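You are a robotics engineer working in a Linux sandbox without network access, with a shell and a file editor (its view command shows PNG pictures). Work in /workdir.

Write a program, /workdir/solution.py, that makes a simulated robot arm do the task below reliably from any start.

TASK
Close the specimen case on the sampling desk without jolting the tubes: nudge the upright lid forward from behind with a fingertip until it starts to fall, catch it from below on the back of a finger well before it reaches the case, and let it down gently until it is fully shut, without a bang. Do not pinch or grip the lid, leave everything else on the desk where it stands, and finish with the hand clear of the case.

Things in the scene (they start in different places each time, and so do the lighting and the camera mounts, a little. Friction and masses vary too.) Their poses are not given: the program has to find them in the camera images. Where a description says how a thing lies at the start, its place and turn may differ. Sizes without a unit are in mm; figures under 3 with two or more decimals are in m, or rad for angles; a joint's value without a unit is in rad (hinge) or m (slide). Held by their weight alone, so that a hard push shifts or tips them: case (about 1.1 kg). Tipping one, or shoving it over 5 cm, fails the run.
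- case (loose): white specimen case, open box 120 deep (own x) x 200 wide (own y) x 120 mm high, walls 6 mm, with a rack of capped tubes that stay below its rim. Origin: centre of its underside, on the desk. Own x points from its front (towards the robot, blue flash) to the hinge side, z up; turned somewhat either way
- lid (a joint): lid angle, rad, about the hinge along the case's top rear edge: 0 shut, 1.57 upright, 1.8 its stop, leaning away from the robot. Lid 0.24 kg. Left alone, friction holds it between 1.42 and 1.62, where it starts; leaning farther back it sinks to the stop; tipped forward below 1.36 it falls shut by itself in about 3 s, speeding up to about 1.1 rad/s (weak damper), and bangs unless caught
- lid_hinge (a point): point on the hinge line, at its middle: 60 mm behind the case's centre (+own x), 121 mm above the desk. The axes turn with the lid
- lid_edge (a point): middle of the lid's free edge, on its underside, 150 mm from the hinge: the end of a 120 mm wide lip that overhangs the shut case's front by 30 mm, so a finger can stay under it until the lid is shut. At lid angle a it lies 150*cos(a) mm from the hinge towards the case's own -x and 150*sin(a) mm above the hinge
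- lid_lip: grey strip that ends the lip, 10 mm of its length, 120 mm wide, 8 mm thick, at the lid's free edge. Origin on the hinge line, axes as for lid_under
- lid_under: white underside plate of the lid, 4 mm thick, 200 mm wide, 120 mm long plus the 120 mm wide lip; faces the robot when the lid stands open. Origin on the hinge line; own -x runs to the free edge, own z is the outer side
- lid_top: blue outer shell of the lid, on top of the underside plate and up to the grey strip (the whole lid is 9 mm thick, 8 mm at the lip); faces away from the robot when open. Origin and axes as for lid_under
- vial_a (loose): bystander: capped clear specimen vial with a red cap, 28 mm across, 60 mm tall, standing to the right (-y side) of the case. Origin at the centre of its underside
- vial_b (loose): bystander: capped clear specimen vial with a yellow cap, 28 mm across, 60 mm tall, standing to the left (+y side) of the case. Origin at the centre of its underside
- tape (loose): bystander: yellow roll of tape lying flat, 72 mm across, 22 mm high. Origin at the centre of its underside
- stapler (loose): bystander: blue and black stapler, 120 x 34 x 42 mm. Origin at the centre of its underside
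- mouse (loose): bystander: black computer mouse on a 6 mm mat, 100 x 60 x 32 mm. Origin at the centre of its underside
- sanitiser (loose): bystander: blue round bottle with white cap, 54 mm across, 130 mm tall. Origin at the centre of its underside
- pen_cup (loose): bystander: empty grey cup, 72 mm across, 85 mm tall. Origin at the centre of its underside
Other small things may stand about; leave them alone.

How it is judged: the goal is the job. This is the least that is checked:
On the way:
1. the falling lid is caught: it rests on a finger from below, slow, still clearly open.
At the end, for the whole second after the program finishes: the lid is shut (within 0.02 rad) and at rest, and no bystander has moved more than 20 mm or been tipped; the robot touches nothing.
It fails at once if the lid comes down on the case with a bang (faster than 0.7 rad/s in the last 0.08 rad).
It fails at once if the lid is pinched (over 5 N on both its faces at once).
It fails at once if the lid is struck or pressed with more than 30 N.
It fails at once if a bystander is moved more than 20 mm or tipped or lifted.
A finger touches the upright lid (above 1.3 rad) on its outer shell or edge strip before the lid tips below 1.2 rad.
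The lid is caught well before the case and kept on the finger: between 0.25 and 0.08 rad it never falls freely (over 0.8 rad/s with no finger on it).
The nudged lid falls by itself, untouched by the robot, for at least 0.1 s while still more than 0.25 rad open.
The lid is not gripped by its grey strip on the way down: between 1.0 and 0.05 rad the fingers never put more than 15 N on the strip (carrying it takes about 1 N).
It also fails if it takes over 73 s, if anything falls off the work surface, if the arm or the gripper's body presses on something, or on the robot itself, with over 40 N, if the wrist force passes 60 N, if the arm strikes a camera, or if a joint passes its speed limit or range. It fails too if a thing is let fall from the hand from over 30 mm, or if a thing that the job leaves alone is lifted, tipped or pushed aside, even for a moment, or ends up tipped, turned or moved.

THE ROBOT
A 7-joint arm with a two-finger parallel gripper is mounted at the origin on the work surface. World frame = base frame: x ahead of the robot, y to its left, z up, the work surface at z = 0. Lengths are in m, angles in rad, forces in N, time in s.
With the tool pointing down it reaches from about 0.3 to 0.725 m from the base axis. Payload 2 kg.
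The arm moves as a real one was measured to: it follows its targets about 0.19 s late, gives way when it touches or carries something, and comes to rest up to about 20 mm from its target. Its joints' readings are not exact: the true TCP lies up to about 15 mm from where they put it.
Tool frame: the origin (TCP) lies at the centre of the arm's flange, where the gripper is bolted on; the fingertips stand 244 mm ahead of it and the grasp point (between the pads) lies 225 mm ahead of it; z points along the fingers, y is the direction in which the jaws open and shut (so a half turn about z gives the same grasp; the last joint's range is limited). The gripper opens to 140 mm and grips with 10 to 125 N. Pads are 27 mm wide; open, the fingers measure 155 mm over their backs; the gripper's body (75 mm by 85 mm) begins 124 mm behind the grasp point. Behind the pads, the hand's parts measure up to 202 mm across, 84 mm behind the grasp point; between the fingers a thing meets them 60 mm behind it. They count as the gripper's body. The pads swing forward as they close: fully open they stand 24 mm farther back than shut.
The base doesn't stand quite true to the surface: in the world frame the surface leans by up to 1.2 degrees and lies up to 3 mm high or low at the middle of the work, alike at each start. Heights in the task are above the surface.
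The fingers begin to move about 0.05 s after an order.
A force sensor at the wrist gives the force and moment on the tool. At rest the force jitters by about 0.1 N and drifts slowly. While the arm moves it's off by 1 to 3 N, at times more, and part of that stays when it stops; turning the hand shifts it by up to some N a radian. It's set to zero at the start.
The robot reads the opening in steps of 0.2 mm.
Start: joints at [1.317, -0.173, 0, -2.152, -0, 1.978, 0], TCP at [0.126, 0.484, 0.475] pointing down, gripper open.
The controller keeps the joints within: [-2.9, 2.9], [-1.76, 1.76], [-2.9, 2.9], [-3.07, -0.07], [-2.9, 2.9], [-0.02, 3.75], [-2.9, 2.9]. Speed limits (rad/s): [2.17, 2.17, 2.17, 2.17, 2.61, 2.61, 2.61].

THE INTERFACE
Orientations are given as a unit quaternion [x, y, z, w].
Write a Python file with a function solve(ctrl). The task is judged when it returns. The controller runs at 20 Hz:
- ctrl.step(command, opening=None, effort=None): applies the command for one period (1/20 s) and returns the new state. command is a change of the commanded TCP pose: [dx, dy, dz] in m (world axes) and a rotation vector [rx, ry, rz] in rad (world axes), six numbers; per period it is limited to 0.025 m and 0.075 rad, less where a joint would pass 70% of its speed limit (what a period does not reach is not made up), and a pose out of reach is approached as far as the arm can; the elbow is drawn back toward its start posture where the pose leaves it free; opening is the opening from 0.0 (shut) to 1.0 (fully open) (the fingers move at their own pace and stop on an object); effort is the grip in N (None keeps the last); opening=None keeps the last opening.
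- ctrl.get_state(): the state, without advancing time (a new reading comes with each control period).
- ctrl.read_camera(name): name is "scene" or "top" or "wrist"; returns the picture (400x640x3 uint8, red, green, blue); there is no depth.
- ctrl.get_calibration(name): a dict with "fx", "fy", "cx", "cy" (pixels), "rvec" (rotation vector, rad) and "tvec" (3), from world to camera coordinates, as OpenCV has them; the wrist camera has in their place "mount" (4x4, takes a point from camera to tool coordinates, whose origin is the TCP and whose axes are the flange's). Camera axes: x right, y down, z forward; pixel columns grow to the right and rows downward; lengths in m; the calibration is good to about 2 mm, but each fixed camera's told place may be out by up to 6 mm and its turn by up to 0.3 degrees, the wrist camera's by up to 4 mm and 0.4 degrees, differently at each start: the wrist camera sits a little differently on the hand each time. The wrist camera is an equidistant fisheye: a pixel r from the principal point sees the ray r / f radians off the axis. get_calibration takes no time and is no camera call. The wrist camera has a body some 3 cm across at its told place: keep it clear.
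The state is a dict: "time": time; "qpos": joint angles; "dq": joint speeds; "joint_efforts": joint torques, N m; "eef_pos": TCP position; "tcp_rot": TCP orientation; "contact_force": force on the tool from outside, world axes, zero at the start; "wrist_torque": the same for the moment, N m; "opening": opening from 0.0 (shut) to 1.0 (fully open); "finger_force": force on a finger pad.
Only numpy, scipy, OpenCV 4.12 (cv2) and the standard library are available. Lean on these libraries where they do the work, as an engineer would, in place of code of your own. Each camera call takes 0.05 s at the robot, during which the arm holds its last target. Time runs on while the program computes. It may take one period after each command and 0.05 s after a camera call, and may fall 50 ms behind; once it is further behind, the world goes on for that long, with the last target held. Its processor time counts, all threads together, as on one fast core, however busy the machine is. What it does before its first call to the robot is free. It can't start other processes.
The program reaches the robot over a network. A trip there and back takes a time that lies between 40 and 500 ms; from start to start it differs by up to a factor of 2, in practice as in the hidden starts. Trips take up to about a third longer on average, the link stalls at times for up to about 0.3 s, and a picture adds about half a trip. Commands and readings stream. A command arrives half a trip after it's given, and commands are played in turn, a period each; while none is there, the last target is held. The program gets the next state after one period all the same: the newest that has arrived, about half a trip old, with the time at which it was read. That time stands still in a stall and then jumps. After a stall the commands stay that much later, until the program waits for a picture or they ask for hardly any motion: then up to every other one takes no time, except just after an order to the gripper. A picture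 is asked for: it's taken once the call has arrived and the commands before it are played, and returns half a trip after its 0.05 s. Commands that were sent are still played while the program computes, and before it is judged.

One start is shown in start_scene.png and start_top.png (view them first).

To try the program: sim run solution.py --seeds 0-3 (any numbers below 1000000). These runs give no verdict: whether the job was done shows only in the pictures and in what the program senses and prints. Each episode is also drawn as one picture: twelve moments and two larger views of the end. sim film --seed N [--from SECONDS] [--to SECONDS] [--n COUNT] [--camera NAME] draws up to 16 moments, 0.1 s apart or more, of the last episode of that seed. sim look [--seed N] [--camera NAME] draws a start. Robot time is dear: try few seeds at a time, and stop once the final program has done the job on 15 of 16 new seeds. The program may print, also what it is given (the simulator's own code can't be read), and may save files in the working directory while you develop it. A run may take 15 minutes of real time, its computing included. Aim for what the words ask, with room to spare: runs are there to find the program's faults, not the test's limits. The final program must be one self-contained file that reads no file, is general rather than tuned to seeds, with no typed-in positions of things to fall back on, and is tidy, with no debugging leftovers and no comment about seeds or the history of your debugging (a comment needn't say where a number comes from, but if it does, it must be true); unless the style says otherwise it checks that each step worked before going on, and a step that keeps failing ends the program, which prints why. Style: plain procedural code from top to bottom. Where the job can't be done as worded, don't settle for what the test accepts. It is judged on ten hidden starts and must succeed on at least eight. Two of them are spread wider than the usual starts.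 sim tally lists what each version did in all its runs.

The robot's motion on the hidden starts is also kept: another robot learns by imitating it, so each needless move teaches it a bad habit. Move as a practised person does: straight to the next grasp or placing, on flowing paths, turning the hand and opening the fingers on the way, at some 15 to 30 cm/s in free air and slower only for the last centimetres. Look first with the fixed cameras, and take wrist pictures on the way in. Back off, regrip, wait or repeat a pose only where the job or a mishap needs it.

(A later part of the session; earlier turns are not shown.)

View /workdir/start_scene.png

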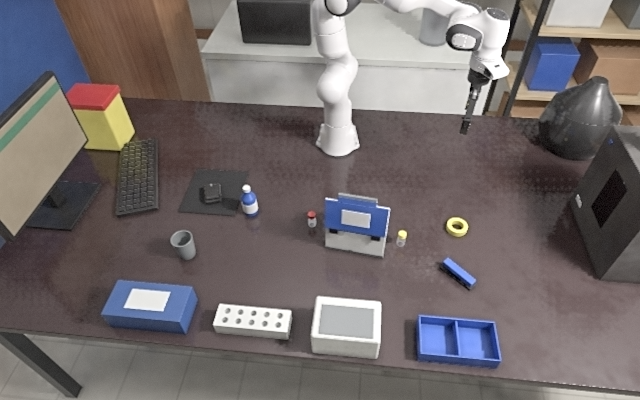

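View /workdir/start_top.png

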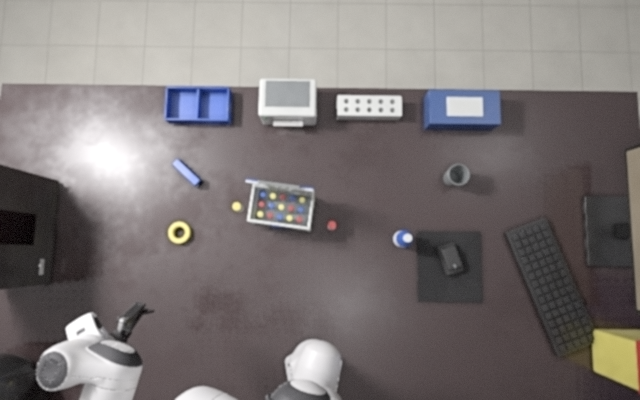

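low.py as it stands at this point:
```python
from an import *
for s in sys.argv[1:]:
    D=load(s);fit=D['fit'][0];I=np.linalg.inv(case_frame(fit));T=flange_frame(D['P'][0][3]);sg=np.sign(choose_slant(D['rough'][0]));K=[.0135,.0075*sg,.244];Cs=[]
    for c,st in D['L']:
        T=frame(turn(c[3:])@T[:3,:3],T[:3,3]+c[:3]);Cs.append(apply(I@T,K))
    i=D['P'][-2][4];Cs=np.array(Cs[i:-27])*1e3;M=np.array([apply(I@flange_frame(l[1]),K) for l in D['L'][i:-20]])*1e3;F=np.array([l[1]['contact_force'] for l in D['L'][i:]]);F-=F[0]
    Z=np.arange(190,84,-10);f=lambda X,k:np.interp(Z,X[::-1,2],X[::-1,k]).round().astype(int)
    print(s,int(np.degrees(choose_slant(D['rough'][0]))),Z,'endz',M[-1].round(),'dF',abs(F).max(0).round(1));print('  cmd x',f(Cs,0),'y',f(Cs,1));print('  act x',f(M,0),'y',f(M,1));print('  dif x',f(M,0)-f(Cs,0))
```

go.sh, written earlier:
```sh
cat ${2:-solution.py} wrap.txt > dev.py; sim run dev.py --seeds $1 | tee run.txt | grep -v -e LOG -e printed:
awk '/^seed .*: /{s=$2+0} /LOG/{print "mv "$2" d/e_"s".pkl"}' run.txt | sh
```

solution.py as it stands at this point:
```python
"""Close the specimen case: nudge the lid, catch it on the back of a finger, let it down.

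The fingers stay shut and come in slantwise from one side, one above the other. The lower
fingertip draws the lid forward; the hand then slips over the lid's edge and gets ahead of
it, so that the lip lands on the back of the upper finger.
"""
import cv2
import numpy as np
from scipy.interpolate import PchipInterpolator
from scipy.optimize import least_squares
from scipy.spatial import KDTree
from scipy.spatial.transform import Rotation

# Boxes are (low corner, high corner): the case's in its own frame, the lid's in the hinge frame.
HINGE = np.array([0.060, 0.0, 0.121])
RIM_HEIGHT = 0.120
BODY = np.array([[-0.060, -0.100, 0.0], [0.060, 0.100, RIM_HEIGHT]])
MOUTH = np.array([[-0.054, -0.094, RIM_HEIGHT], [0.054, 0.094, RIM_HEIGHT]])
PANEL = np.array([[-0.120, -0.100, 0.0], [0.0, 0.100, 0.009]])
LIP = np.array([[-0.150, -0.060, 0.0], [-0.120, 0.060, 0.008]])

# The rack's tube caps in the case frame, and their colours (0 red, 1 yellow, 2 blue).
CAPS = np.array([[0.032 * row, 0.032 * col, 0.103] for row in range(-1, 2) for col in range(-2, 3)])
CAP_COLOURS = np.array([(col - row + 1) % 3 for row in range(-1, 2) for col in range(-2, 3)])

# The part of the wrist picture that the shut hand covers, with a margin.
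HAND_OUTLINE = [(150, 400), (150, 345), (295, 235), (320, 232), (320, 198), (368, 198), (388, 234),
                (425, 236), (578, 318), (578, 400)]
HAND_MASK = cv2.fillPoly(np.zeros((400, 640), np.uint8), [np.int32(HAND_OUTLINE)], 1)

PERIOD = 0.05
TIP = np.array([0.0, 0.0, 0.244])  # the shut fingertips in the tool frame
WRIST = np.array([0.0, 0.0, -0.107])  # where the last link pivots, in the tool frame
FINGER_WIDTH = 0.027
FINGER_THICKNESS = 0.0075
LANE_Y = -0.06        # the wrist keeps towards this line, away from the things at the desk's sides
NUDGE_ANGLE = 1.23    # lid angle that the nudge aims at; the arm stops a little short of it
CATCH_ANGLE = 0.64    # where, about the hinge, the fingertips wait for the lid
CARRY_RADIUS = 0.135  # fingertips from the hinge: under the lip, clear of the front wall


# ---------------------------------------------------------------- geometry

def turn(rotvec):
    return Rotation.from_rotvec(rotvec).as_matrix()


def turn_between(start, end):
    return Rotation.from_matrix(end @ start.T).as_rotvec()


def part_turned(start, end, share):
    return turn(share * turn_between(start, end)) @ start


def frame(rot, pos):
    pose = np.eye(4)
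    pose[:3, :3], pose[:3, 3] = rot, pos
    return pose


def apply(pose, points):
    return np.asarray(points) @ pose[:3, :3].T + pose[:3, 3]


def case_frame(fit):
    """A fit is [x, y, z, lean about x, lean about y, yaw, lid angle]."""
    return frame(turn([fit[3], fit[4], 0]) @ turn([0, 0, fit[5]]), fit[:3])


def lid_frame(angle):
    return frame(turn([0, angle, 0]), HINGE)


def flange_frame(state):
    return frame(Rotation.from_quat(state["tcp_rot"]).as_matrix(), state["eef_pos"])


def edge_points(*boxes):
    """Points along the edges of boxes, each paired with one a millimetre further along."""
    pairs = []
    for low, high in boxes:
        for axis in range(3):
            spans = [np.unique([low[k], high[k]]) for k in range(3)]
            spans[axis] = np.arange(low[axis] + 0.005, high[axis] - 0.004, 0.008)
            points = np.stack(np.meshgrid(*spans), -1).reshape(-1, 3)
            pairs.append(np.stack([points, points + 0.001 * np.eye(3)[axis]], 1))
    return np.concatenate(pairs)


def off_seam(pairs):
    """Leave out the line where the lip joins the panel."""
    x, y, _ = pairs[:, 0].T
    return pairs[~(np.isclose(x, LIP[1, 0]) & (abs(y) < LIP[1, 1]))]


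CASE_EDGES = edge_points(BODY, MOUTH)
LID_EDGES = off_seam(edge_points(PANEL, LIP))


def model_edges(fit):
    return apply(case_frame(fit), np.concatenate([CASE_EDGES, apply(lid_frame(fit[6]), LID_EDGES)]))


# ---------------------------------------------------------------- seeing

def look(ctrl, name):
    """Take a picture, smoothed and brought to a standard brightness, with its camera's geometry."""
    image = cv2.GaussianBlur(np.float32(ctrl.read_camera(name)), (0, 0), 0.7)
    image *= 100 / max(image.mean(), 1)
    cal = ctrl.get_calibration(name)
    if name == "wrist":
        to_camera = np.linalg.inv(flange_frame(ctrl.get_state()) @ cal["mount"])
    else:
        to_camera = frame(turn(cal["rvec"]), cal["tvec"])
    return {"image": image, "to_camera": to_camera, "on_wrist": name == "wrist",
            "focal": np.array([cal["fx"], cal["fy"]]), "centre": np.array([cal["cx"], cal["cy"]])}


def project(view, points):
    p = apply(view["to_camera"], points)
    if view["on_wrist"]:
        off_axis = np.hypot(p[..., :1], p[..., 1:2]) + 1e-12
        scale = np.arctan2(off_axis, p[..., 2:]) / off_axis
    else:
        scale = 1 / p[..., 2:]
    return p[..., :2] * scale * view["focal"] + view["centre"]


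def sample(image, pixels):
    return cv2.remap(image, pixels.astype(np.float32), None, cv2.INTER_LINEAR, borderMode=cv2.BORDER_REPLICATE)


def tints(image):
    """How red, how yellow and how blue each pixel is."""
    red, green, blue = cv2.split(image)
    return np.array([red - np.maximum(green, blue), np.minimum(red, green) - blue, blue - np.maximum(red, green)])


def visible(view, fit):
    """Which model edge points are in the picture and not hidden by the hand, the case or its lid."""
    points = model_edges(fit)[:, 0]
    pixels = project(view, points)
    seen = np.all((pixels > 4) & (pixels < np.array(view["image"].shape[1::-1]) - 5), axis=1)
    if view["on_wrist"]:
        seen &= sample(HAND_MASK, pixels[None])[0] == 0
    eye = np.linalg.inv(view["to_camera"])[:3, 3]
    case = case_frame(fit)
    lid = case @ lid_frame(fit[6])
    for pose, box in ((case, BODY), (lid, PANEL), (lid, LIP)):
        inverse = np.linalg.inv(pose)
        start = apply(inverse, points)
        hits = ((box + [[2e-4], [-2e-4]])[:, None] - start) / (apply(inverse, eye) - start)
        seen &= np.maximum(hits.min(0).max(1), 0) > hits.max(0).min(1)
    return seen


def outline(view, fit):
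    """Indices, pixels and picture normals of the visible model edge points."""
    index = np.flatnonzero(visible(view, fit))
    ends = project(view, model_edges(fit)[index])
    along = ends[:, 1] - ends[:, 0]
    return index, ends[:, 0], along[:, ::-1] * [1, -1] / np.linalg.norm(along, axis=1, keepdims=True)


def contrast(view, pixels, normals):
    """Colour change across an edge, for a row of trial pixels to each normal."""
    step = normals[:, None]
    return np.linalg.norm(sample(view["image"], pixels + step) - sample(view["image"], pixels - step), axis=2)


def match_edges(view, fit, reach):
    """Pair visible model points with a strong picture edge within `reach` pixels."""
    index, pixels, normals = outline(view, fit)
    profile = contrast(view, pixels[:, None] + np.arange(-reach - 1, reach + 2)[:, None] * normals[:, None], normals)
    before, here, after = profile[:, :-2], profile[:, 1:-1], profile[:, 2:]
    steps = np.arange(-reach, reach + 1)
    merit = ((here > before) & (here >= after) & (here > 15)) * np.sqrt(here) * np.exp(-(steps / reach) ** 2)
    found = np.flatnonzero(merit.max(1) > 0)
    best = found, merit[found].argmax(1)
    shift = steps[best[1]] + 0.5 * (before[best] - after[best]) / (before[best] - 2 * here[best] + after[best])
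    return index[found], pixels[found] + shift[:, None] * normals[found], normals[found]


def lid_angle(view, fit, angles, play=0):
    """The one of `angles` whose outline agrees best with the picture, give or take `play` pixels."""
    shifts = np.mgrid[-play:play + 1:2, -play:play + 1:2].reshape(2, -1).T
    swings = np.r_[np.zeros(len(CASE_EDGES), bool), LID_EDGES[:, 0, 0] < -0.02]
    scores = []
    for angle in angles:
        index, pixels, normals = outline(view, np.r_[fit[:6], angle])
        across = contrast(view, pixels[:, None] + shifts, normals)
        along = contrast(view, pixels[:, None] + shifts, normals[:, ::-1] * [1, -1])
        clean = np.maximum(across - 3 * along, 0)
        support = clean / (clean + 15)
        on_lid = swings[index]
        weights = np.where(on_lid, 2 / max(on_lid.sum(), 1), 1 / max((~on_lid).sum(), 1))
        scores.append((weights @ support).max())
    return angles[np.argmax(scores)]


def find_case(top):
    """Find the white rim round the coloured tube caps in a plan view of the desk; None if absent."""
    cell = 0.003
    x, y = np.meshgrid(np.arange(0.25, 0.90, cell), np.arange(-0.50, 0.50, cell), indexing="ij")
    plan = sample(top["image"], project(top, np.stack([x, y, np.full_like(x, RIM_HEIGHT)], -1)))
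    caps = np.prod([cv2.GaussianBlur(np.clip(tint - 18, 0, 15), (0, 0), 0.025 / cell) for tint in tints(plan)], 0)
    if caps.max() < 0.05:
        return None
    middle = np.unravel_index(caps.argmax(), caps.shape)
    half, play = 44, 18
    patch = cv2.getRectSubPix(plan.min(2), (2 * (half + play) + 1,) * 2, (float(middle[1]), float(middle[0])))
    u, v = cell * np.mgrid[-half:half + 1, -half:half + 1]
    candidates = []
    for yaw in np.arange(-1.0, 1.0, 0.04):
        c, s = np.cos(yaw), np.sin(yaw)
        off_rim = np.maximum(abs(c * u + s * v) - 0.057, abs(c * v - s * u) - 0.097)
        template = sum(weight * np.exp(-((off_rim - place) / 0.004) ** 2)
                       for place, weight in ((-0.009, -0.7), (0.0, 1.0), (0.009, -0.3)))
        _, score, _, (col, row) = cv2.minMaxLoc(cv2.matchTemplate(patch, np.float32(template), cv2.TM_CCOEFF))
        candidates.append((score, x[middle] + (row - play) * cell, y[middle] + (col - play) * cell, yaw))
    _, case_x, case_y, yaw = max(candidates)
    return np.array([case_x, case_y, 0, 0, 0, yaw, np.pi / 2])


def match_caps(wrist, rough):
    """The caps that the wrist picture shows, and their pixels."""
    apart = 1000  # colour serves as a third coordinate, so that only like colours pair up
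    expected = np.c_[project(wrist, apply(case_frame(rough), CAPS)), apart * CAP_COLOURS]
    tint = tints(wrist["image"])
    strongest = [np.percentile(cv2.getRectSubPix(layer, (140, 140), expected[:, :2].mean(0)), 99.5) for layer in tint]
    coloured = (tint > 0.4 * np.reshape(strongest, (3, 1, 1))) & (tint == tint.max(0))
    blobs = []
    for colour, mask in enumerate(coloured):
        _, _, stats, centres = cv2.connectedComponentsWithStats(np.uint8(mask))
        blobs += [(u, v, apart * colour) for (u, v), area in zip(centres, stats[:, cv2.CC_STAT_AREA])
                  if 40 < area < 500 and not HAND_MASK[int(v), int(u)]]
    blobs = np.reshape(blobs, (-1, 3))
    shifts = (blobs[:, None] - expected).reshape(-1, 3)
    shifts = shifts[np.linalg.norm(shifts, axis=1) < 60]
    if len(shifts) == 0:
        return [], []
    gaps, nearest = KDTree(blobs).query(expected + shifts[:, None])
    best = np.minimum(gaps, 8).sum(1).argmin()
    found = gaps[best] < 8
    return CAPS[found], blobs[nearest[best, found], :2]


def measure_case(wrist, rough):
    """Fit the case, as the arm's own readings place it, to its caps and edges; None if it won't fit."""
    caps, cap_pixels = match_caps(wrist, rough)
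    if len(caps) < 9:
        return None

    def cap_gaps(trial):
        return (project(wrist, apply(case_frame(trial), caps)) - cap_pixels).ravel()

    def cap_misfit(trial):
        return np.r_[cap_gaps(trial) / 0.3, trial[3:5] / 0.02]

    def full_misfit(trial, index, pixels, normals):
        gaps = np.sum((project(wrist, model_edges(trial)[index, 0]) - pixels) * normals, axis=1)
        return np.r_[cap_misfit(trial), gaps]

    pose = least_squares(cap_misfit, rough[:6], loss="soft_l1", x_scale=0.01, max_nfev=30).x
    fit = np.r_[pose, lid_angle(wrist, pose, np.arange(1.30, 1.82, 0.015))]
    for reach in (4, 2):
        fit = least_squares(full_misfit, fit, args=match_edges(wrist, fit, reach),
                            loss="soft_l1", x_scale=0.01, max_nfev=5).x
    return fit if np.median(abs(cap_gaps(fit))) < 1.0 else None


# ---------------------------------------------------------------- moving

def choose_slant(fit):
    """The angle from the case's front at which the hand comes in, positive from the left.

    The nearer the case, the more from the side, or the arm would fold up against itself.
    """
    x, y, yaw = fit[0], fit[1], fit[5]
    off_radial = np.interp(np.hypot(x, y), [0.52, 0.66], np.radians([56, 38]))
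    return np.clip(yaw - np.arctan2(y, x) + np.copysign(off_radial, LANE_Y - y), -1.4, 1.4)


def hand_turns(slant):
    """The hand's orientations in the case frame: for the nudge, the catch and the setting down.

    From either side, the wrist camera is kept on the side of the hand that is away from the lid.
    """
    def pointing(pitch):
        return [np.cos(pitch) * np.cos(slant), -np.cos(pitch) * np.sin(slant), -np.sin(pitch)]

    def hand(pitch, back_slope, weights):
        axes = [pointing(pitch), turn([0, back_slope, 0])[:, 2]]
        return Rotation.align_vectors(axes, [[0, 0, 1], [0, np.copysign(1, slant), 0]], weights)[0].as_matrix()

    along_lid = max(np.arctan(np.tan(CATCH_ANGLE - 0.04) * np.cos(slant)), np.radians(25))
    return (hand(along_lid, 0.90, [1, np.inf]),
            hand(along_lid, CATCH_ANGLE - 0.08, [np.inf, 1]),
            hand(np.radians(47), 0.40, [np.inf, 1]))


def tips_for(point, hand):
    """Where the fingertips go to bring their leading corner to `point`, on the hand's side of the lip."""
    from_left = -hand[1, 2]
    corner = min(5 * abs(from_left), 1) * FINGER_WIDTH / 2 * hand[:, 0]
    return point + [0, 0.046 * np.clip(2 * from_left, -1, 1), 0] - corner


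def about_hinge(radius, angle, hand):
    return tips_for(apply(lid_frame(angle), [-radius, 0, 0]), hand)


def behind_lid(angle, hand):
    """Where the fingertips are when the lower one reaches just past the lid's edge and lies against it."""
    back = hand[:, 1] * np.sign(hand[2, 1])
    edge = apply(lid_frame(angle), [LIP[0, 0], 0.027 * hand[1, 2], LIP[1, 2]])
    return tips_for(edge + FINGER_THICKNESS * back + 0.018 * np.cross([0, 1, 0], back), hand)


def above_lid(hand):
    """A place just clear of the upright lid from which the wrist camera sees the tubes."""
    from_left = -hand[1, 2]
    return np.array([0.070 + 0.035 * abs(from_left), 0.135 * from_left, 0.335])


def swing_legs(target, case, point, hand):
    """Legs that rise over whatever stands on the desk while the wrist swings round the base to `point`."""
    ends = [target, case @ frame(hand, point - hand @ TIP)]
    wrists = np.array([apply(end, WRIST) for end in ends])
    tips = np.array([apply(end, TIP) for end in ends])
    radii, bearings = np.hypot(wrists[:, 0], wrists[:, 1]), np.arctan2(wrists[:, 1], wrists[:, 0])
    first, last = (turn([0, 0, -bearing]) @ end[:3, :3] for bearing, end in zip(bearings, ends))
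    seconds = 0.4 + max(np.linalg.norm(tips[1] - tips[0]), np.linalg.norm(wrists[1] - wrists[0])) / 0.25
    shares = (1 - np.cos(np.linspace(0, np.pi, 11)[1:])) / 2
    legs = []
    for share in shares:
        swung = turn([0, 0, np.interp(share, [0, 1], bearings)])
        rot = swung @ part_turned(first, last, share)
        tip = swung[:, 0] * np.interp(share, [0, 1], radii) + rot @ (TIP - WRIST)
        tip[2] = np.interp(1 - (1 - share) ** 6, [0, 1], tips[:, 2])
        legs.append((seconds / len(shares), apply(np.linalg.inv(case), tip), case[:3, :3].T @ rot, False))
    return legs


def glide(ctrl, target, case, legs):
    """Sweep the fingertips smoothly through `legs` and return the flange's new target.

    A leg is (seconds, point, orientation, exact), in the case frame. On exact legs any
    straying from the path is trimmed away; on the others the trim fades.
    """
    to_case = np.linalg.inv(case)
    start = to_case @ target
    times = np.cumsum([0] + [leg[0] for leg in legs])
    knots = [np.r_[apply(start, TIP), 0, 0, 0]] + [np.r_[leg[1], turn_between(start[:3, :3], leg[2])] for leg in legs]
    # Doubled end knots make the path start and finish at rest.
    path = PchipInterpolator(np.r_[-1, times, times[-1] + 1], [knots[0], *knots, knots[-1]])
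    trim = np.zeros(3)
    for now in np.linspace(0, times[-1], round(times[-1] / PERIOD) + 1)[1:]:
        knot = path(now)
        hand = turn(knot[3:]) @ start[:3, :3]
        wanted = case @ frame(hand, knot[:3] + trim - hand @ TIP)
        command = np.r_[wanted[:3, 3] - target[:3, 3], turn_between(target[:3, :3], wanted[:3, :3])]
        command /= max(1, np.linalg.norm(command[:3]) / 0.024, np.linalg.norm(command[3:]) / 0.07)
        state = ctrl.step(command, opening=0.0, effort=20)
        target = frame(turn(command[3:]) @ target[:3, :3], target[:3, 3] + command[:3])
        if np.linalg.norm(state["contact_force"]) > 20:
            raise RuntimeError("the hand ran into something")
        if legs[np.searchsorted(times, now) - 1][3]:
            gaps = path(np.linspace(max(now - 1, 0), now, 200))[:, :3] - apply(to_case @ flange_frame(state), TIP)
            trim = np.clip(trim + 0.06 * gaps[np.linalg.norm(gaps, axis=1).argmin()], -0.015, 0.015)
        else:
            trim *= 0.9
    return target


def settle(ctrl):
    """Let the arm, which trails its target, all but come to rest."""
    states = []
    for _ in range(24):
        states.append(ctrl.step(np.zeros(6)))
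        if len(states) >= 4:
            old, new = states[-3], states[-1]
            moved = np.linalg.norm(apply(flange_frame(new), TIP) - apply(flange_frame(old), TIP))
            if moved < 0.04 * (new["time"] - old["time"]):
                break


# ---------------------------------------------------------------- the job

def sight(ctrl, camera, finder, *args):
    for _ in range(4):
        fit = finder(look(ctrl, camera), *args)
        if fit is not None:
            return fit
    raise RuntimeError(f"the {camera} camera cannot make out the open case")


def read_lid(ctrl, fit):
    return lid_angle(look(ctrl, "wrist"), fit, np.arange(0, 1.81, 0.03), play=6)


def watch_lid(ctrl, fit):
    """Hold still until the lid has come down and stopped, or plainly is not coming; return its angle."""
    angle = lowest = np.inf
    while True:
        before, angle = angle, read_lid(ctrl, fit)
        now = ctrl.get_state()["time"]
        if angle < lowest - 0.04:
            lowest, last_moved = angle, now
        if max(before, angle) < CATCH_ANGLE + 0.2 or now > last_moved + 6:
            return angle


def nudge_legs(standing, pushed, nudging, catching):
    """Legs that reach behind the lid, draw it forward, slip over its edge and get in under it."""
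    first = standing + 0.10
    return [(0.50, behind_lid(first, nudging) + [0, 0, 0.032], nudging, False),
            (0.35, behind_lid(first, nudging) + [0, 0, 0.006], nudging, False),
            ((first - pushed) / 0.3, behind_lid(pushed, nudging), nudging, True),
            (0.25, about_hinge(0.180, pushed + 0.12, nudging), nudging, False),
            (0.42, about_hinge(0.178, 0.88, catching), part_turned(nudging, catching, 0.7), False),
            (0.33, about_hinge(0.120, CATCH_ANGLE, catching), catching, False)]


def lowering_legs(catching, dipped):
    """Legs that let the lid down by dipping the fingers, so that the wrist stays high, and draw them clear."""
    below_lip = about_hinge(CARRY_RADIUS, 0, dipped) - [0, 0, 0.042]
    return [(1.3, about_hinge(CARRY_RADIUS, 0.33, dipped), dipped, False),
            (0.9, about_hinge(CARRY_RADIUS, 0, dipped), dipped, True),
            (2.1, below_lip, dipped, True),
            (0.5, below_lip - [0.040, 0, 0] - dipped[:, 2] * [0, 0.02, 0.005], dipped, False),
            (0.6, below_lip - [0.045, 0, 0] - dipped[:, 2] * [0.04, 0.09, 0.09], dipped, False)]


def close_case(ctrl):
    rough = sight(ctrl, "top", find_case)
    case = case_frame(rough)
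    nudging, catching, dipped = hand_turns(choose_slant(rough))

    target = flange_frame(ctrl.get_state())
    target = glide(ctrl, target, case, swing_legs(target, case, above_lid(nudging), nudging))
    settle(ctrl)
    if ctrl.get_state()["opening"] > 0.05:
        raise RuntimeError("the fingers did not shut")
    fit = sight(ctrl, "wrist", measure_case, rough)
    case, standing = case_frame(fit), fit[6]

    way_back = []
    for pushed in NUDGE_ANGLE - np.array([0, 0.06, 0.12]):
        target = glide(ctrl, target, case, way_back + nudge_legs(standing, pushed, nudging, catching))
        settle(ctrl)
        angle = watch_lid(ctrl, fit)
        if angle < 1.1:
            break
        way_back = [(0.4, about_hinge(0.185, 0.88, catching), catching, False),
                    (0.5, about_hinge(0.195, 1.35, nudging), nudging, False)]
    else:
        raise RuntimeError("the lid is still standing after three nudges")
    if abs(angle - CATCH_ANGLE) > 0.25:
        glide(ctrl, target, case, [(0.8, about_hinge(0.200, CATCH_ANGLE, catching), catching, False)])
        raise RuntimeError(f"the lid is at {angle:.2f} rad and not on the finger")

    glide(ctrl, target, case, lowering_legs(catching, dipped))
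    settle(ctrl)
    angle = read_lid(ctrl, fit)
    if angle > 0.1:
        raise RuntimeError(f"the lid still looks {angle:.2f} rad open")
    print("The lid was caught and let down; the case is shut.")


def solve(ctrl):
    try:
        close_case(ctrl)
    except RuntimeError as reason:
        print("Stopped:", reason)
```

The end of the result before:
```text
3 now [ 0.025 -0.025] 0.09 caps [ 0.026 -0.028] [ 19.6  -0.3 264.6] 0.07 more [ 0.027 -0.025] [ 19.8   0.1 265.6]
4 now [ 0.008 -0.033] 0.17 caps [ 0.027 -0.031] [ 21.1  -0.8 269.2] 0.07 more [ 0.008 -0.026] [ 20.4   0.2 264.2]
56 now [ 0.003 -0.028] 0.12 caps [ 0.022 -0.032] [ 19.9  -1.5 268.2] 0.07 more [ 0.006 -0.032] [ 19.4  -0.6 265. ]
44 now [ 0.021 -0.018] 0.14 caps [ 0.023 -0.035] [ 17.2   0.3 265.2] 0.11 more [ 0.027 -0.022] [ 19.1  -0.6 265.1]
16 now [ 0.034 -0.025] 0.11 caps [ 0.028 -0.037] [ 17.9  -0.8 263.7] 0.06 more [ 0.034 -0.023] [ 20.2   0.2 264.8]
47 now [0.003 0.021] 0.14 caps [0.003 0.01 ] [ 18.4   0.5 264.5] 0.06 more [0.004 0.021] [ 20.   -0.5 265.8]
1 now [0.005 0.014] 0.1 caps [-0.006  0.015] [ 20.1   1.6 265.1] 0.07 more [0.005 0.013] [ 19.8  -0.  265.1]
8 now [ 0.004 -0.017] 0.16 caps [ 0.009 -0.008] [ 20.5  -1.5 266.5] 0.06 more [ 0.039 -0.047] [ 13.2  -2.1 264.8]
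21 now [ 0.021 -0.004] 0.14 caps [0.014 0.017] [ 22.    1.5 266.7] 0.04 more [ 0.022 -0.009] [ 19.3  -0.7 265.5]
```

```bash
cd /workdir; python3 - <<'E'
s=open('solution.py').read()
s=s.replace("cap_gaps(trial) / 0.3","cap_gaps(trial) / 0.12")
s=s.replace('''        if max(before, angle) < CATCH_ANGLE + 0.2 or now > last_moved + 6:
''','''        landed = angle < CATCH_ANGLE + 0.15 and abs(before - angle) < 0.17
        if landed or now > last_moved + 6:
''')
open('solution.py','w').write(s)
E
sed -n '/-- moving/,$p' solution.py; bash go.sh 100-105 | grep -v drawn; python3 an.py $(seq 100 105); python3 low.py $(seq 100 105) | grep -v -e cmd -e dif; sim tally | tail -2
```

```text
# ---------------------------------------------------------------- moving

def choose_slant(fit):
    """The angle from the case's front at which the hand comes in, positive from the left.

    The nearer the case, the more from the side, or the arm would fold up against itself.
    """
    x, y, yaw = fit[0], fit[1], fit[5]
    off_radial = np.interp(np.hypot(x, y), [0.52, 0.66], np.radians([56, 38]))
    return np.clip(yaw - np.arctan2(y, x) + np.copysign(off_radial, LANE_Y - y), -1.4, 1.4)


def hand_turns(slant):
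    """The hand's orientations in the case frame: for the nudge, the catch and the setting down.

    From either side, the wrist camera is kept on the side of the hand that is away from the lid.
    """
    def pointing(pitch):
        return [np.cos(pitch) * np.cos(slant), -np.cos(pitch) * np.sin(slant), -np.sin(pitch)]

    def hand(pitch, back_slope, weights):
        axes = [pointing(pitch), turn([0, back_slope, 0])[:, 2]]
        return Rotation.align_vectors(axes, [[0, 0, 1], [0, np.copysign(1, slant), 0]], weights)[0].as_matrix()

    along_lid = max(np.arctan(np.tan(CATCH_ANGLE - 0.04) * np.cos(slant)), np.radians(25))
    return (hand(along_lid, 0.90, [1, np.inf]),
            hand(along_lid, CATCH_ANGLE - 0.08, [np.inf, 1]),
            hand(np.radians(47), 0.40, [np.inf, 1]))


def tips_for(point, hand):
    """Where the fingertips go to bring their leading corner to `point`, on the hand's side of the lip."""
    from_left = -hand[1, 2]
    corner = min(5 * abs(from_left), 1) * FINGER_WIDTH / 2 * hand[:, 0]
    return point + [0, 0.046 * np.clip(2 * from_left, -1, 1), 0] - corner


def about_hinge(radius, angle, hand):
    return tips_for(apply(lid_frame(angle), [-radius, 0, 0]), hand)


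def behind_lid(angle, hand):
    """Where the fingertips are when the lower one reaches just past the lid's edge and lies against it."""
    back = hand[:, 1] * np.sign(hand[2, 1])
    edge = apply(lid_frame(angle), [LIP[0, 0], 0.027 * hand[1, 2], LIP[1, 2]])
    return tips_for(edge + FINGER_THICKNESS * back + 0.018 * np.cross([0, 1, 0], back), hand)


def above_lid(hand):
    """A place just clear of the upright lid from which the wrist camera sees the tubes."""
    from_left = -hand[1, 2]
    return np.array([0.070 + 0.035 * abs(from_left), 0.135 * from_left, 0.335])


def swing_legs(target, case, point, hand):
    """Legs that rise over whatever stands on the desk while the wrist swings round the base to `point`."""
    ends = [target, case @ frame(hand, point - hand @ TIP)]
    wrists = np.array([apply(end, WRIST) for end in ends])
    tips = np.array([apply(end, TIP) for end in ends])
    radii, bearings = np.hypot(wrists[:, 0], wrists[:, 1]), np.arctan2(wrists[:, 1], wrists[:, 0])
    first, last = (turn([0, 0, -bearing]) @ end[:3, :3] for bearing, end in zip(bearings, ends))
    seconds = 0.4 + max(np.linalg.norm(tips[1] - tips[0]), np.linalg.norm(wrists[1] - wrists[0])) / 0.25
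    shares = (1 - np.cos(np.linspace(0, np.pi, 11)[1:])) / 2
    legs = []
    for share in shares:
        swung = turn([0, 0, np.interp(share, [0, 1], bearings)])
        rot = swung @ part_turned(first, last, share)
        tip = swung[:, 0] * np.interp(share, [0, 1], radii) + rot @ (TIP - WRIST)
        tip[2] = np.interp(1 - (1 - share) ** 6, [0, 1], tips[:, 2])
        legs.append((seconds / len(shares), apply(np.linalg.inv(case), tip), case[:3, :3].T @ rot, False))
    return legs


def glide(ctrl, target, case, legs):
    """Sweep the fingertips smoothly through `legs` and return the flange's new target.

    A leg is (seconds, point, orientation, exact), in the case frame. On exact legs any
    straying from the path is trimmed away; on the others the trim fades.
    """
    to_case = np.linalg.inv(case)
    start = to_case @ target
    times = np.cumsum([0] + [leg[0] for leg in legs])
    knots = [np.r_[apply(start, TIP), 0, 0, 0]] + [np.r_[leg[1], turn_between(start[:3, :3], leg[2])] for leg in legs]
    # Doubled end knots make the path start and finish at rest.
    path = PchipInterpolator(np.r_[-1, times, times[-1] + 1], [knots[0], *knots, knots[-1]])
    trim = np.zeros(3)
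    for now in np.linspace(0, times[-1], round(times[-1] / PERIOD) + 1)[1:]:
        knot = path(now)
        hand = turn(knot[3:]) @ start[:3, :3]
        wanted = case @ frame(hand, knot[:3] + trim - hand @ TIP)
        command = np.r_[wanted[:3, 3] - target[:3, 3], turn_between(target[:3, :3], wanted[:3, :3])]
        command /= max(1, np.linalg.norm(command[:3]) / 0.024, np.linalg.norm(command[3:]) / 0.07)
        state = ctrl.step(command, opening=0.0, effort=20)
        target = frame(turn(command[3:]) @ target[:3, :3], target[:3, 3] + command[:3])
        if np.linalg.norm(state["contact_force"]) > 20:
            raise RuntimeError("the hand ran into something")
        if legs[np.searchsorted(times, now) - 1][3]:
            gaps = path(np.linspace(max(now - 1, 0), now, 200))[:, :3] - apply(to_case @ flange_frame(state), TIP)
            trim = np.clip(trim + 0.06 * gaps[np.linalg.norm(gaps, axis=1).argmin()], -0.015, 0.015)
        else:
            trim *= 0.9
    return target


def settle(ctrl):
    """Let the arm, which trails its target, all but come to rest."""
    states = []
    for _ in range(24):
        states.append(ctrl.step(np.zeros(6)))
        if len(states) >= 4:
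            old, new = states[-3], states[-1]
            moved = np.linalg.norm(apply(flange_frame(new), TIP) - apply(flange_frame(old), TIP))
            if moved < 0.04 * (new["time"] - old["time"]):
                break


# ---------------------------------------------------------------- the job

def sight(ctrl, camera, finder, *args):
    for _ in range(4):
        fit = finder(look(ctrl, camera), *args)
        if fit is not None:
            return fit
    raise RuntimeError(f"the {camera} camera cannot make out the open case")


def read_lid(ctrl, fit):
    return lid_angle(look(ctrl, "wrist"), fit, np.arange(0, 1.81, 0.03), play=6)


def watch_lid(ctrl, fit):
    """Hold still until the lid has come down and stopped, or plainly is not coming; return its angle."""
    angle = lowest = np.inf
    while True:
        before, angle = angle, read_lid(ctrl, fit)
        now = ctrl.get_state()["time"]
        if angle < lowest - 0.04:
            lowest, last_moved = angle, now
        landed = angle < CATCH_ANGLE + 0.15 and abs(before - angle) < 0.17
        if landed or now > last_moved + 6:
            return angle


def nudge_legs(standing, pushed, nudging, catching):
    """Legs that reach behind the lid, draw it forward, slip over its edge and get in under it."""
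    first = standing + 0.10
    return [(0.50, behind_lid(first, nudging) + [0, 0, 0.032], nudging, False),
            (0.35, behind_lid(first, nudging) + [0, 0, 0.006], nudging, False),
            ((first - pushed) / 0.3, behind_lid(pushed, nudging), nudging, True),
            (0.25, about_hinge(0.180, pushed + 0.12, nudging), nudging, False),
            (0.42, about_hinge(0.178, 0.88, catching), part_turned(nudging, catching, 0.7), False),
            (0.33, about_hinge(0.120, CATCH_ANGLE, catching), catching, False)]


def lowering_legs(catching, dipped):
    """Legs that let the lid down by dipping the fingers, so that the wrist stays high, and draw them clear."""
    below_lip = about_hinge(CARRY_RADIUS, 0, dipped) - [0, 0, 0.042]
    return [(1.3, about_hinge(CARRY_RADIUS, 0.33, dipped), dipped, False),
            (0.9, about_hinge(CARRY_RADIUS, 0, dipped), dipped, True),
            (2.1, below_lip, dipped, True),
            (0.5, below_lip - [0.040, 0, 0] - dipped[:, 2] * [0, 0.02, 0.005], dipped, False),
            (0.6, below_lip - [0.045, 0, 0] - dipped[:, 2] * [0.04, 0.09, 0.09], dipped, False)]


def close_case(ctrl):
    rough = sight(ctrl, "top", find_case)
    case = case_frame(rough)
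    nudging, catching, dipped = hand_turns(choose_slant(rough))

    target = flange_frame(ctrl.get_state())
    target = glide(ctrl, target, case, swing_legs(target, case, above_lid(nudging), nudging))
    settle(ctrl)
    if ctrl.get_state()["opening"] > 0.05:
        raise RuntimeError("the fingers did not shut")
    fit = sight(ctrl, "wrist", measure_case, rough)
    case, standing = case_frame(fit), fit[6]

    way_back = []
    for pushed in NUDGE_ANGLE - np.array([0, 0.06, 0.12]):
        target = glide(ctrl, target, case, way_back + nudge_legs(standing, pushed, nudging, catching))
        settle(ctrl)
        angle = watch_lid(ctrl, fit)
        if angle < 1.1:
            break
        way_back = [(0.4, about_hinge(0.185, 0.88, catching), catching, False),
                    (0.5, about_hinge(0.195, 1.35, nudging), nudging, False)]
    else:
        raise RuntimeError("the lid is still standing after three nudges")
    if abs(angle - CATCH_ANGLE) > 0.25:
        glide(ctrl, target, case, [(0.8, about_hinge(0.200, CATCH_ANGLE, catching), catching, False)])
        raise RuntimeError(f"the lid is at {angle:.2f} rad and not on the finger")

    glide(ctrl, target, case, lowering_legs(catching, dipped))
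    settle(ctrl)
    angle = read_lid(ctrl, fit)
    if angle > 0.1:
        raise RuntimeError(f"the lid still looks {angle:.2f} rad open")
    print("The lid was caught and let down; the case is shut.")


def solve(ctrl):
    try:
        close_case(ctrl)
    except RuntimeError as reason:
        print("Stopped:", reason)
seed 100: ran (17.28 s, 0.28 s of it while the program computed)
  peaks (forces smoothed over 0.04 s; joint_speed as a share of its limit): {'wrist_N': 4.53, 'joint_speed': 0.35}
    The lid was caught and let down; the case is shut.
seed 101: ran (16.49 s, 0.45 s of it while the program computed)
  peaks (forces smoothed over 0.04 s; joint_speed as a share of its limit): {'wrist_N': 3.38, 'joint_speed': 0.53}
    The lid was caught and let down; the case is shut.
seed 102: ran (18.54 s, 0.48 s of it while the program computed)
  peaks (forces smoothed over 0.04 s; joint_speed as a share of its limit): {'wrist_N': 4.17, 'joint_speed': 0.41}
    The lid was caught and let down; the case is shut.
seed 103: ran (18.92 s, 0.66 s of it while the program computed)
  peaks (forces smoothed over 0.04 s; joint_speed as a share of its limit): {'wrist_N': 4.37, 'joint_speed': 0.48}
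    The lid was caught and let down; the case is shut.
seed 104: ran (16.82 s, 0.4 s of it while the program computed)
  peaks (forces smoothed over 0.04 s; joint_speed as a share of its limit): {'wrist_N': 5.33, 'joint_speed': 0.49}
    The lid was caught and let down; the case is shut.
seed 105: ran (18.18 s, 0.4 s of it while the program computed)
  peaks (forces smoothed over 0.04 s; joint_speed as a share of its limit): {'wrist_N': 3.51, 'joint_speed': 0.41}
    The lid was caught and let down; the case is shut.
6 run
100 xy [0.592 0.025] ry -0.44 phi -72 a0 1.59 lean [0.023 0.016] | nudge 1.254 rmin 0.127 over 0.169 race 0.91s enter 0.77 rest 0.66 r 0.122| low r 0.134-0.141 wall 0.009 v 0.07 end -0.19 stalls 0
     lid: 1.46s:0.81 1.84s:0.69 8.06s:0.00  caps 15 off [0.002 0.005 0.01 ]
101 xy [ 0.622 -0.035] ry 0.46 phi -16 a0 1.48 lean [-0.001 -0.006] | nudge 1.265 rmin 0.125 over 0.175 race 0.85s enter 0.72 rest 0.64 r 0.120| low r 0.134-0.138 wall 0.008 v 0.21 end -0.27 stalls 0
     lid: 1.37s:0.99 1.67s:0.81 1.99s:0.69 8.09s:0.00  caps 15 off [ 0.005 -0.009  0.015]
102 xy [ 0.595 -0.029] ry -0.23 phi -59 a0 1.53 lean [0.014 0.014] | nudge 1.272 rmin 0.128 over 0.172 race 0.85s enter 0.79 rest 0.65 r 0.124| low r 0.132-0.141 wall 0.008 v 0.02 end -0.18 stalls 0
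     lid: 1.51s:1.08 1.93s:0.90 2.35s:0.69 2.77s:0.66 9.09s:0.00  caps 15 off [-0.006 -0.005  0.011]
103 xy [ 0.589 -0.008] ry 0.13 phi -39 a0 1.58 lean [ 0.001 -0.009] | nudge 1.285 rmin 0.128 over 0.174 race 0.90s enter 0.79 rest 0.63 r 0.122| low r 0.132-0.139 wall 0.008 v 0.21 end -0.22 stalls 0
     lid: 1.41s:1.29 1.76s:1.23 2.11s:1.20 2.44s:1.14 2.77s:1.05 3.11s:0.93 3.44s:0.75 3.77s:0.69 9.96s:0.00  caps 15 off [ 0.003 -0.016  0.013]
104 xy [0.607 0.061] ry -0.06 phi -47 a0 1.51 lean [ 0.019 -0.007] | nudge 1.266 rmin 0.127 over 0.173 race 0.85s enter 0.72 rest 0.63 r 0.124| low r 0.133-0.140 wall 0.009 v 0.06 end -0.28 stalls 0
     lid: 1.39s:0.93 1.71s:0.72 2.03s:0.66 8.16s:0.03  caps 15 off [ 0.01  -0.009  0.011]
105 xy [0.655 0.07 ] ry -0.43 phi -62 a0 1.50 lean [ 0.015 -0.001] | nudge 1.260 rmin 0.126 over 0.171 race 0.85s enter 0.79 rest 0.65 r 0.122| low r 0.133-0.141 wall 0.008 v 0.19 end -0.16 stalls 4
     lid: 1.52s:0.99 1.95s:0.84 2.40s:0.69 9.14s:0.00  caps 15 off [-0.001 -0.014  0.015]
100 -72 [190 180 170 160 150 140 130 120 110 100  90] endz [-73. -44.  82.] dF [3.4 1.6 3.9]
  act x [-38 -43 -55 -62 -69 -75 -77 -78 -79 -79 -71] y [-46 -48 -44 -44 -44 -43 -43 -43 -43 -43 -42]
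101 -16 [190 180 170 160 150 140 130 120 110 100  90] endz [-74. -24.  82.] dF [1.7 1.6 2.1]
  act x [-37 -44 -55 -62 -70 -73 -75 -76 -77 -75 -68] y [-18 -18 -18 -17 -16 -15 -15 -15 -15 -14 -15]
102 -59 [190 180 170 160 150 140 130 120 110 100  90] endz [-73. -45.  83.] dF [2.6 1.9 3.7]
  act x [-38 -45 -54 -61 -68 -74 -78 -79 -80 -80 -72] y [-46 -49 -48 -47 -45 -42 -41 -40 -41 -41 -42]
103 -39 [190 180 170 160 150 140 130 120 110 100  90] endz [-73. -39.  84.] dF [2.4 1.9 3.8]
  act x [-37 -45 -56 -63 -69 -74 -76 -78 -77 -77 -68] y [-43 -44 -41 -40 -38 -37 -37 -37 -37 -36 -37]
104 -47 [190 180 170 160 150 140 130 120 110 100  90] endz [-71. -46.  82.] dF [2.5 1.2 4.8]
  act x [-38 -46 -55 -62 -69 -75 -77 -78 -78 -76 -70] y [-45 -47 -48 -47 -45 -42 -42 -42 -42 -41 -42]
105 -62 [190 180 170 160 150 140 130 120 110 100  90] endz [-71. -41.  83.] dF [2.4 1.9 3.6]
  act x [-38 -43 -58 -63 -70 -74 -77 -78 -79 -80 -72] y [-47 -49 -46 -46 -45 -44 -44 -44 -44 -44 -41]
version 8, dev.py: 6 runs, on seeds 100-105; peak wrist force 5 N, highest fall 0 mm, largest shift of a thing to be left alone 0 mm
The program as it stands hasn't run.
```

```bash
cd /workdir; python3 - <<'E'
s=open('solution.py').read()
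s=s.replace("0, dipped), dipped, True)","0, dipped), dipped, False)").replace("(2.1, below_lip, dipped, True)","(2.0, below_lip, dipped, False)")
s=s.replace("CARRY_RADIUS = 0.135  # fingertips from the hinge: under the lip, clear of the front wall","CARRY_RADIUS = 0.130  # from the hinge; the arm sags outward from it to the middle of the lip's overhang")
s=s.replace("NUDGE_ANGLE = 1.23 ","NUDGE_ANGLE = 1.215")
s=s.replace("[0, 0.06, 0.12]","[0, 0.07, 0.14]")
open('solution.py','w').write(s)
open('short.py','w').write(s.replace("NUDGE_ANGLE = 1.215","NUDGE_ANGLE = 1.31"))
E
bash go.sh 103 short.py | grep -v drawn; python3 an.py 103;  bash go.sh 200-203 | grep -v drawn; python3 an.py $(seq 200 203); python3 low.py $(seq 200 203) | grep -v -e cmd -e dif; sim tally | tail -3
```

```text
seed 103: ran (39.84 s, 3.02 s of it while the program computed)
  peaks (forces smoothed over 0.04 s; joint_speed as a share of its limit): {'wrist_N': 3.43, 'joint_speed': 0.59}
    The lid was caught and let down; the case is shut.
1 run
103 xy [ 0.589 -0.008] ry 0.13 phi -39 a0 1.58 lean [ 0.001 -0.009] | nudge 1.367 rmin 0.130 over 0.171 race 0.90s enter 0.79 rest 0.66 r 0.124| low r 0.130-0.135 wall 0.010 v 0.18 end -0.26 stalls 0
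     lid: 1.41s:1.38 1.74s:1.41 2.08s:1.41 2.41s:1.41 2.76s:1.41 3.10s:1.41 3.43s:1.41 3.77s:1.41 4.12s:1.41 4.46s:1.41 4.80s:1.41 5.13s:1.41 5.46s:1.41 5.81s:1.41 6.15s:1.41 6.48s:1.41 6.82s:1.41 7.16s:1.41 7.50s:1.41 12.54s:1.35 12.88s:1.35 13.22s:1.35 13.56s:1.35 13.89s:1.35 14.22s:1.35 14.57s:1.35 14.90s:1.35 15.23s:1.35 15.57s:1.35 15.92s:1.35 16.26s:1.35 16.59s:1.35 16.93s:1.35 17.27s:1.35 17.62s:1.35 17.96s:1.35 18.30s:1.35 18.64s:1.35 23.93s:1.05 24.28s:0.90 24.63s:0.72 24.97s:0.69 31.06s:0.00  caps 15 off [ 0.003 -0.016  0.013]
seed 200: ran (16.37 s, 0.35 s of it while the program computed)
  peaks (forces smoothed over 0.04 s; joint_speed as a share of its limit): {'wrist_N': 2.65, 'joint_speed': 0.31}
    The lid was caught and let down; the case is shut.
seed 201: ran (17.22 s, 0.53 s of it while the program computed)
  peaks (forces smoothed over 0.04 s; joint_speed as a share of its limit): {'wrist_N': 4.13, 'joint_speed': 0.43}
    The lid was caught and let down; the case is shut.
seed 202: ran (16.99 s, 0.37 s of it while the program computed)
  peaks (forces smoothed over 0.04 s; joint_speed as a share of its limit): {'wrist_N': 3.16, 'joint_speed': 0.52}
    The lid was caught and let down; the case is shut.
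seed 203: ran (16.22 s, 0.35 s of it while the program computed)
  peaks (forces smoothed over 0.04 s; joint_speed as a share of its limit): {'wrist_N': 3.02, 'joint_speed': 0.49}
    The lid was caught and let down; the case is shut.
4 run
200 xy [0.565 0.124] ry -0.50 phi -76 a0 1.54 lean [0.03  0.005] | nudge 1.246 rmin 0.125 over 0.169 race 0.90s enter 0.77 rest 0.65 r 0.120| low r 0.130-0.135 wall 0.010 v 0.13 end -0.16 stalls 0
     lid: 1.38s:0.63 1.67s:0.63 7.68s:0.00  caps 15 off [0.    0.007 0.006]
201 xy [0.598 0.073] ry -0.20 phi -56 a0 1.52 lean [0.018 0.032] | nudge 1.257 rmin 0.128 over 0.173 race 0.85s enter 0.80 rest 0.64 r 0.123| low r 0.130-0.135 wall 0.011 v 0.17 end -0.26 stalls 0
     lid: 1.36s:1.11 1.66s:1.02 1.95s:0.99 2.23s:0.87 2.52s:0.75 8.52s:0.00  caps 15 off [-0.001 -0.006  0.012]
202 xy [0.616 0.028] ry 0.23 phi -30 a0 1.51 lean [ 0.01  -0.035] | nudge 1.249 rmin 0.126 over 0.175 race 0.90s enter 0.79 rest 0.64 r 0.122| low r 0.129-0.135 wall 0.012 v 0.06 end -0.27 stalls 0
     lid: 1.48s:0.78 1.91s:0.66 8.12s:0.00  caps 15 off [ 0.005 -0.005  0.01 ]
203 xy [ 0.592 -0.098] ry 0.04 phi 48 a0 1.50 lean [ 0.01  -0.033] | nudge 1.249 rmin 0.129 over 0.169 race 0.85s enter 0.78 rest 0.63 r 0.124| low r 0.131-0.137 wall 0.013 v 0.22 end -0.22 stalls 0
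     lid: 1.38s:0.72 1.72s:0.66 7.83s:0.00  caps 15 off [ 0.018 -0.017  0.008]
200 -76 [190 180 170 160 150 140 130 120 110 100  90] endz [-77. -45.  80.] dF [1.4 2.3 1.3]
  act x [-37 -41 -49 -56 -63 -67 -69 -70 -71 -72 -72] y [-47 -47 -45 -44 -44 -44 -45 -44 -44 -45 -44]
201 -56 [190 180 170 160 150 140 130 120 110 100  90] endz [-76. -45.  81.] dF [3.2 1.9 3.7]
  act x [-38 -44 -52 -57 -63 -67 -69 -71 -72 -72 -71] y [-46 -48 -49 -48 -47 -47 -47 -47 -46 -46 -45]
202 -30 [190 180 170 160 150 140 130 120 110 100  90] endz [-76. -30.  82.] dF [1.9 1.2 1.6]
  act x [-37 -43 -50 -57 -65 -68 -70 -72 -73 -72 -73] y [-36 -36 -34 -33 -31 -31 -31 -31 -31 -28 -26]
203 48 [190 180 170 160 150 140 130 120 110 100  90] endz [-78.  46.  81.] dF [2.3 2.  1.5]
  act x [-39 -44 -53 -58 -65 -69 -72 -73 -74 -75 -76] y [45 47 48 46 45 45 45 45 45 45 44]
version 9, dev.py: 1 runs, on seeds 103; peak wrist force 3 N, highest fall 0 mm, largest shift of a thing to be left alone 0 mm
version 10, dev.py: 4 runs, on seeds 200-203; peak wrist force 4 N, highest fall 0 mm, largest shift of a thing to be left alone 0 mm
The program as it stands hasn't run.
```

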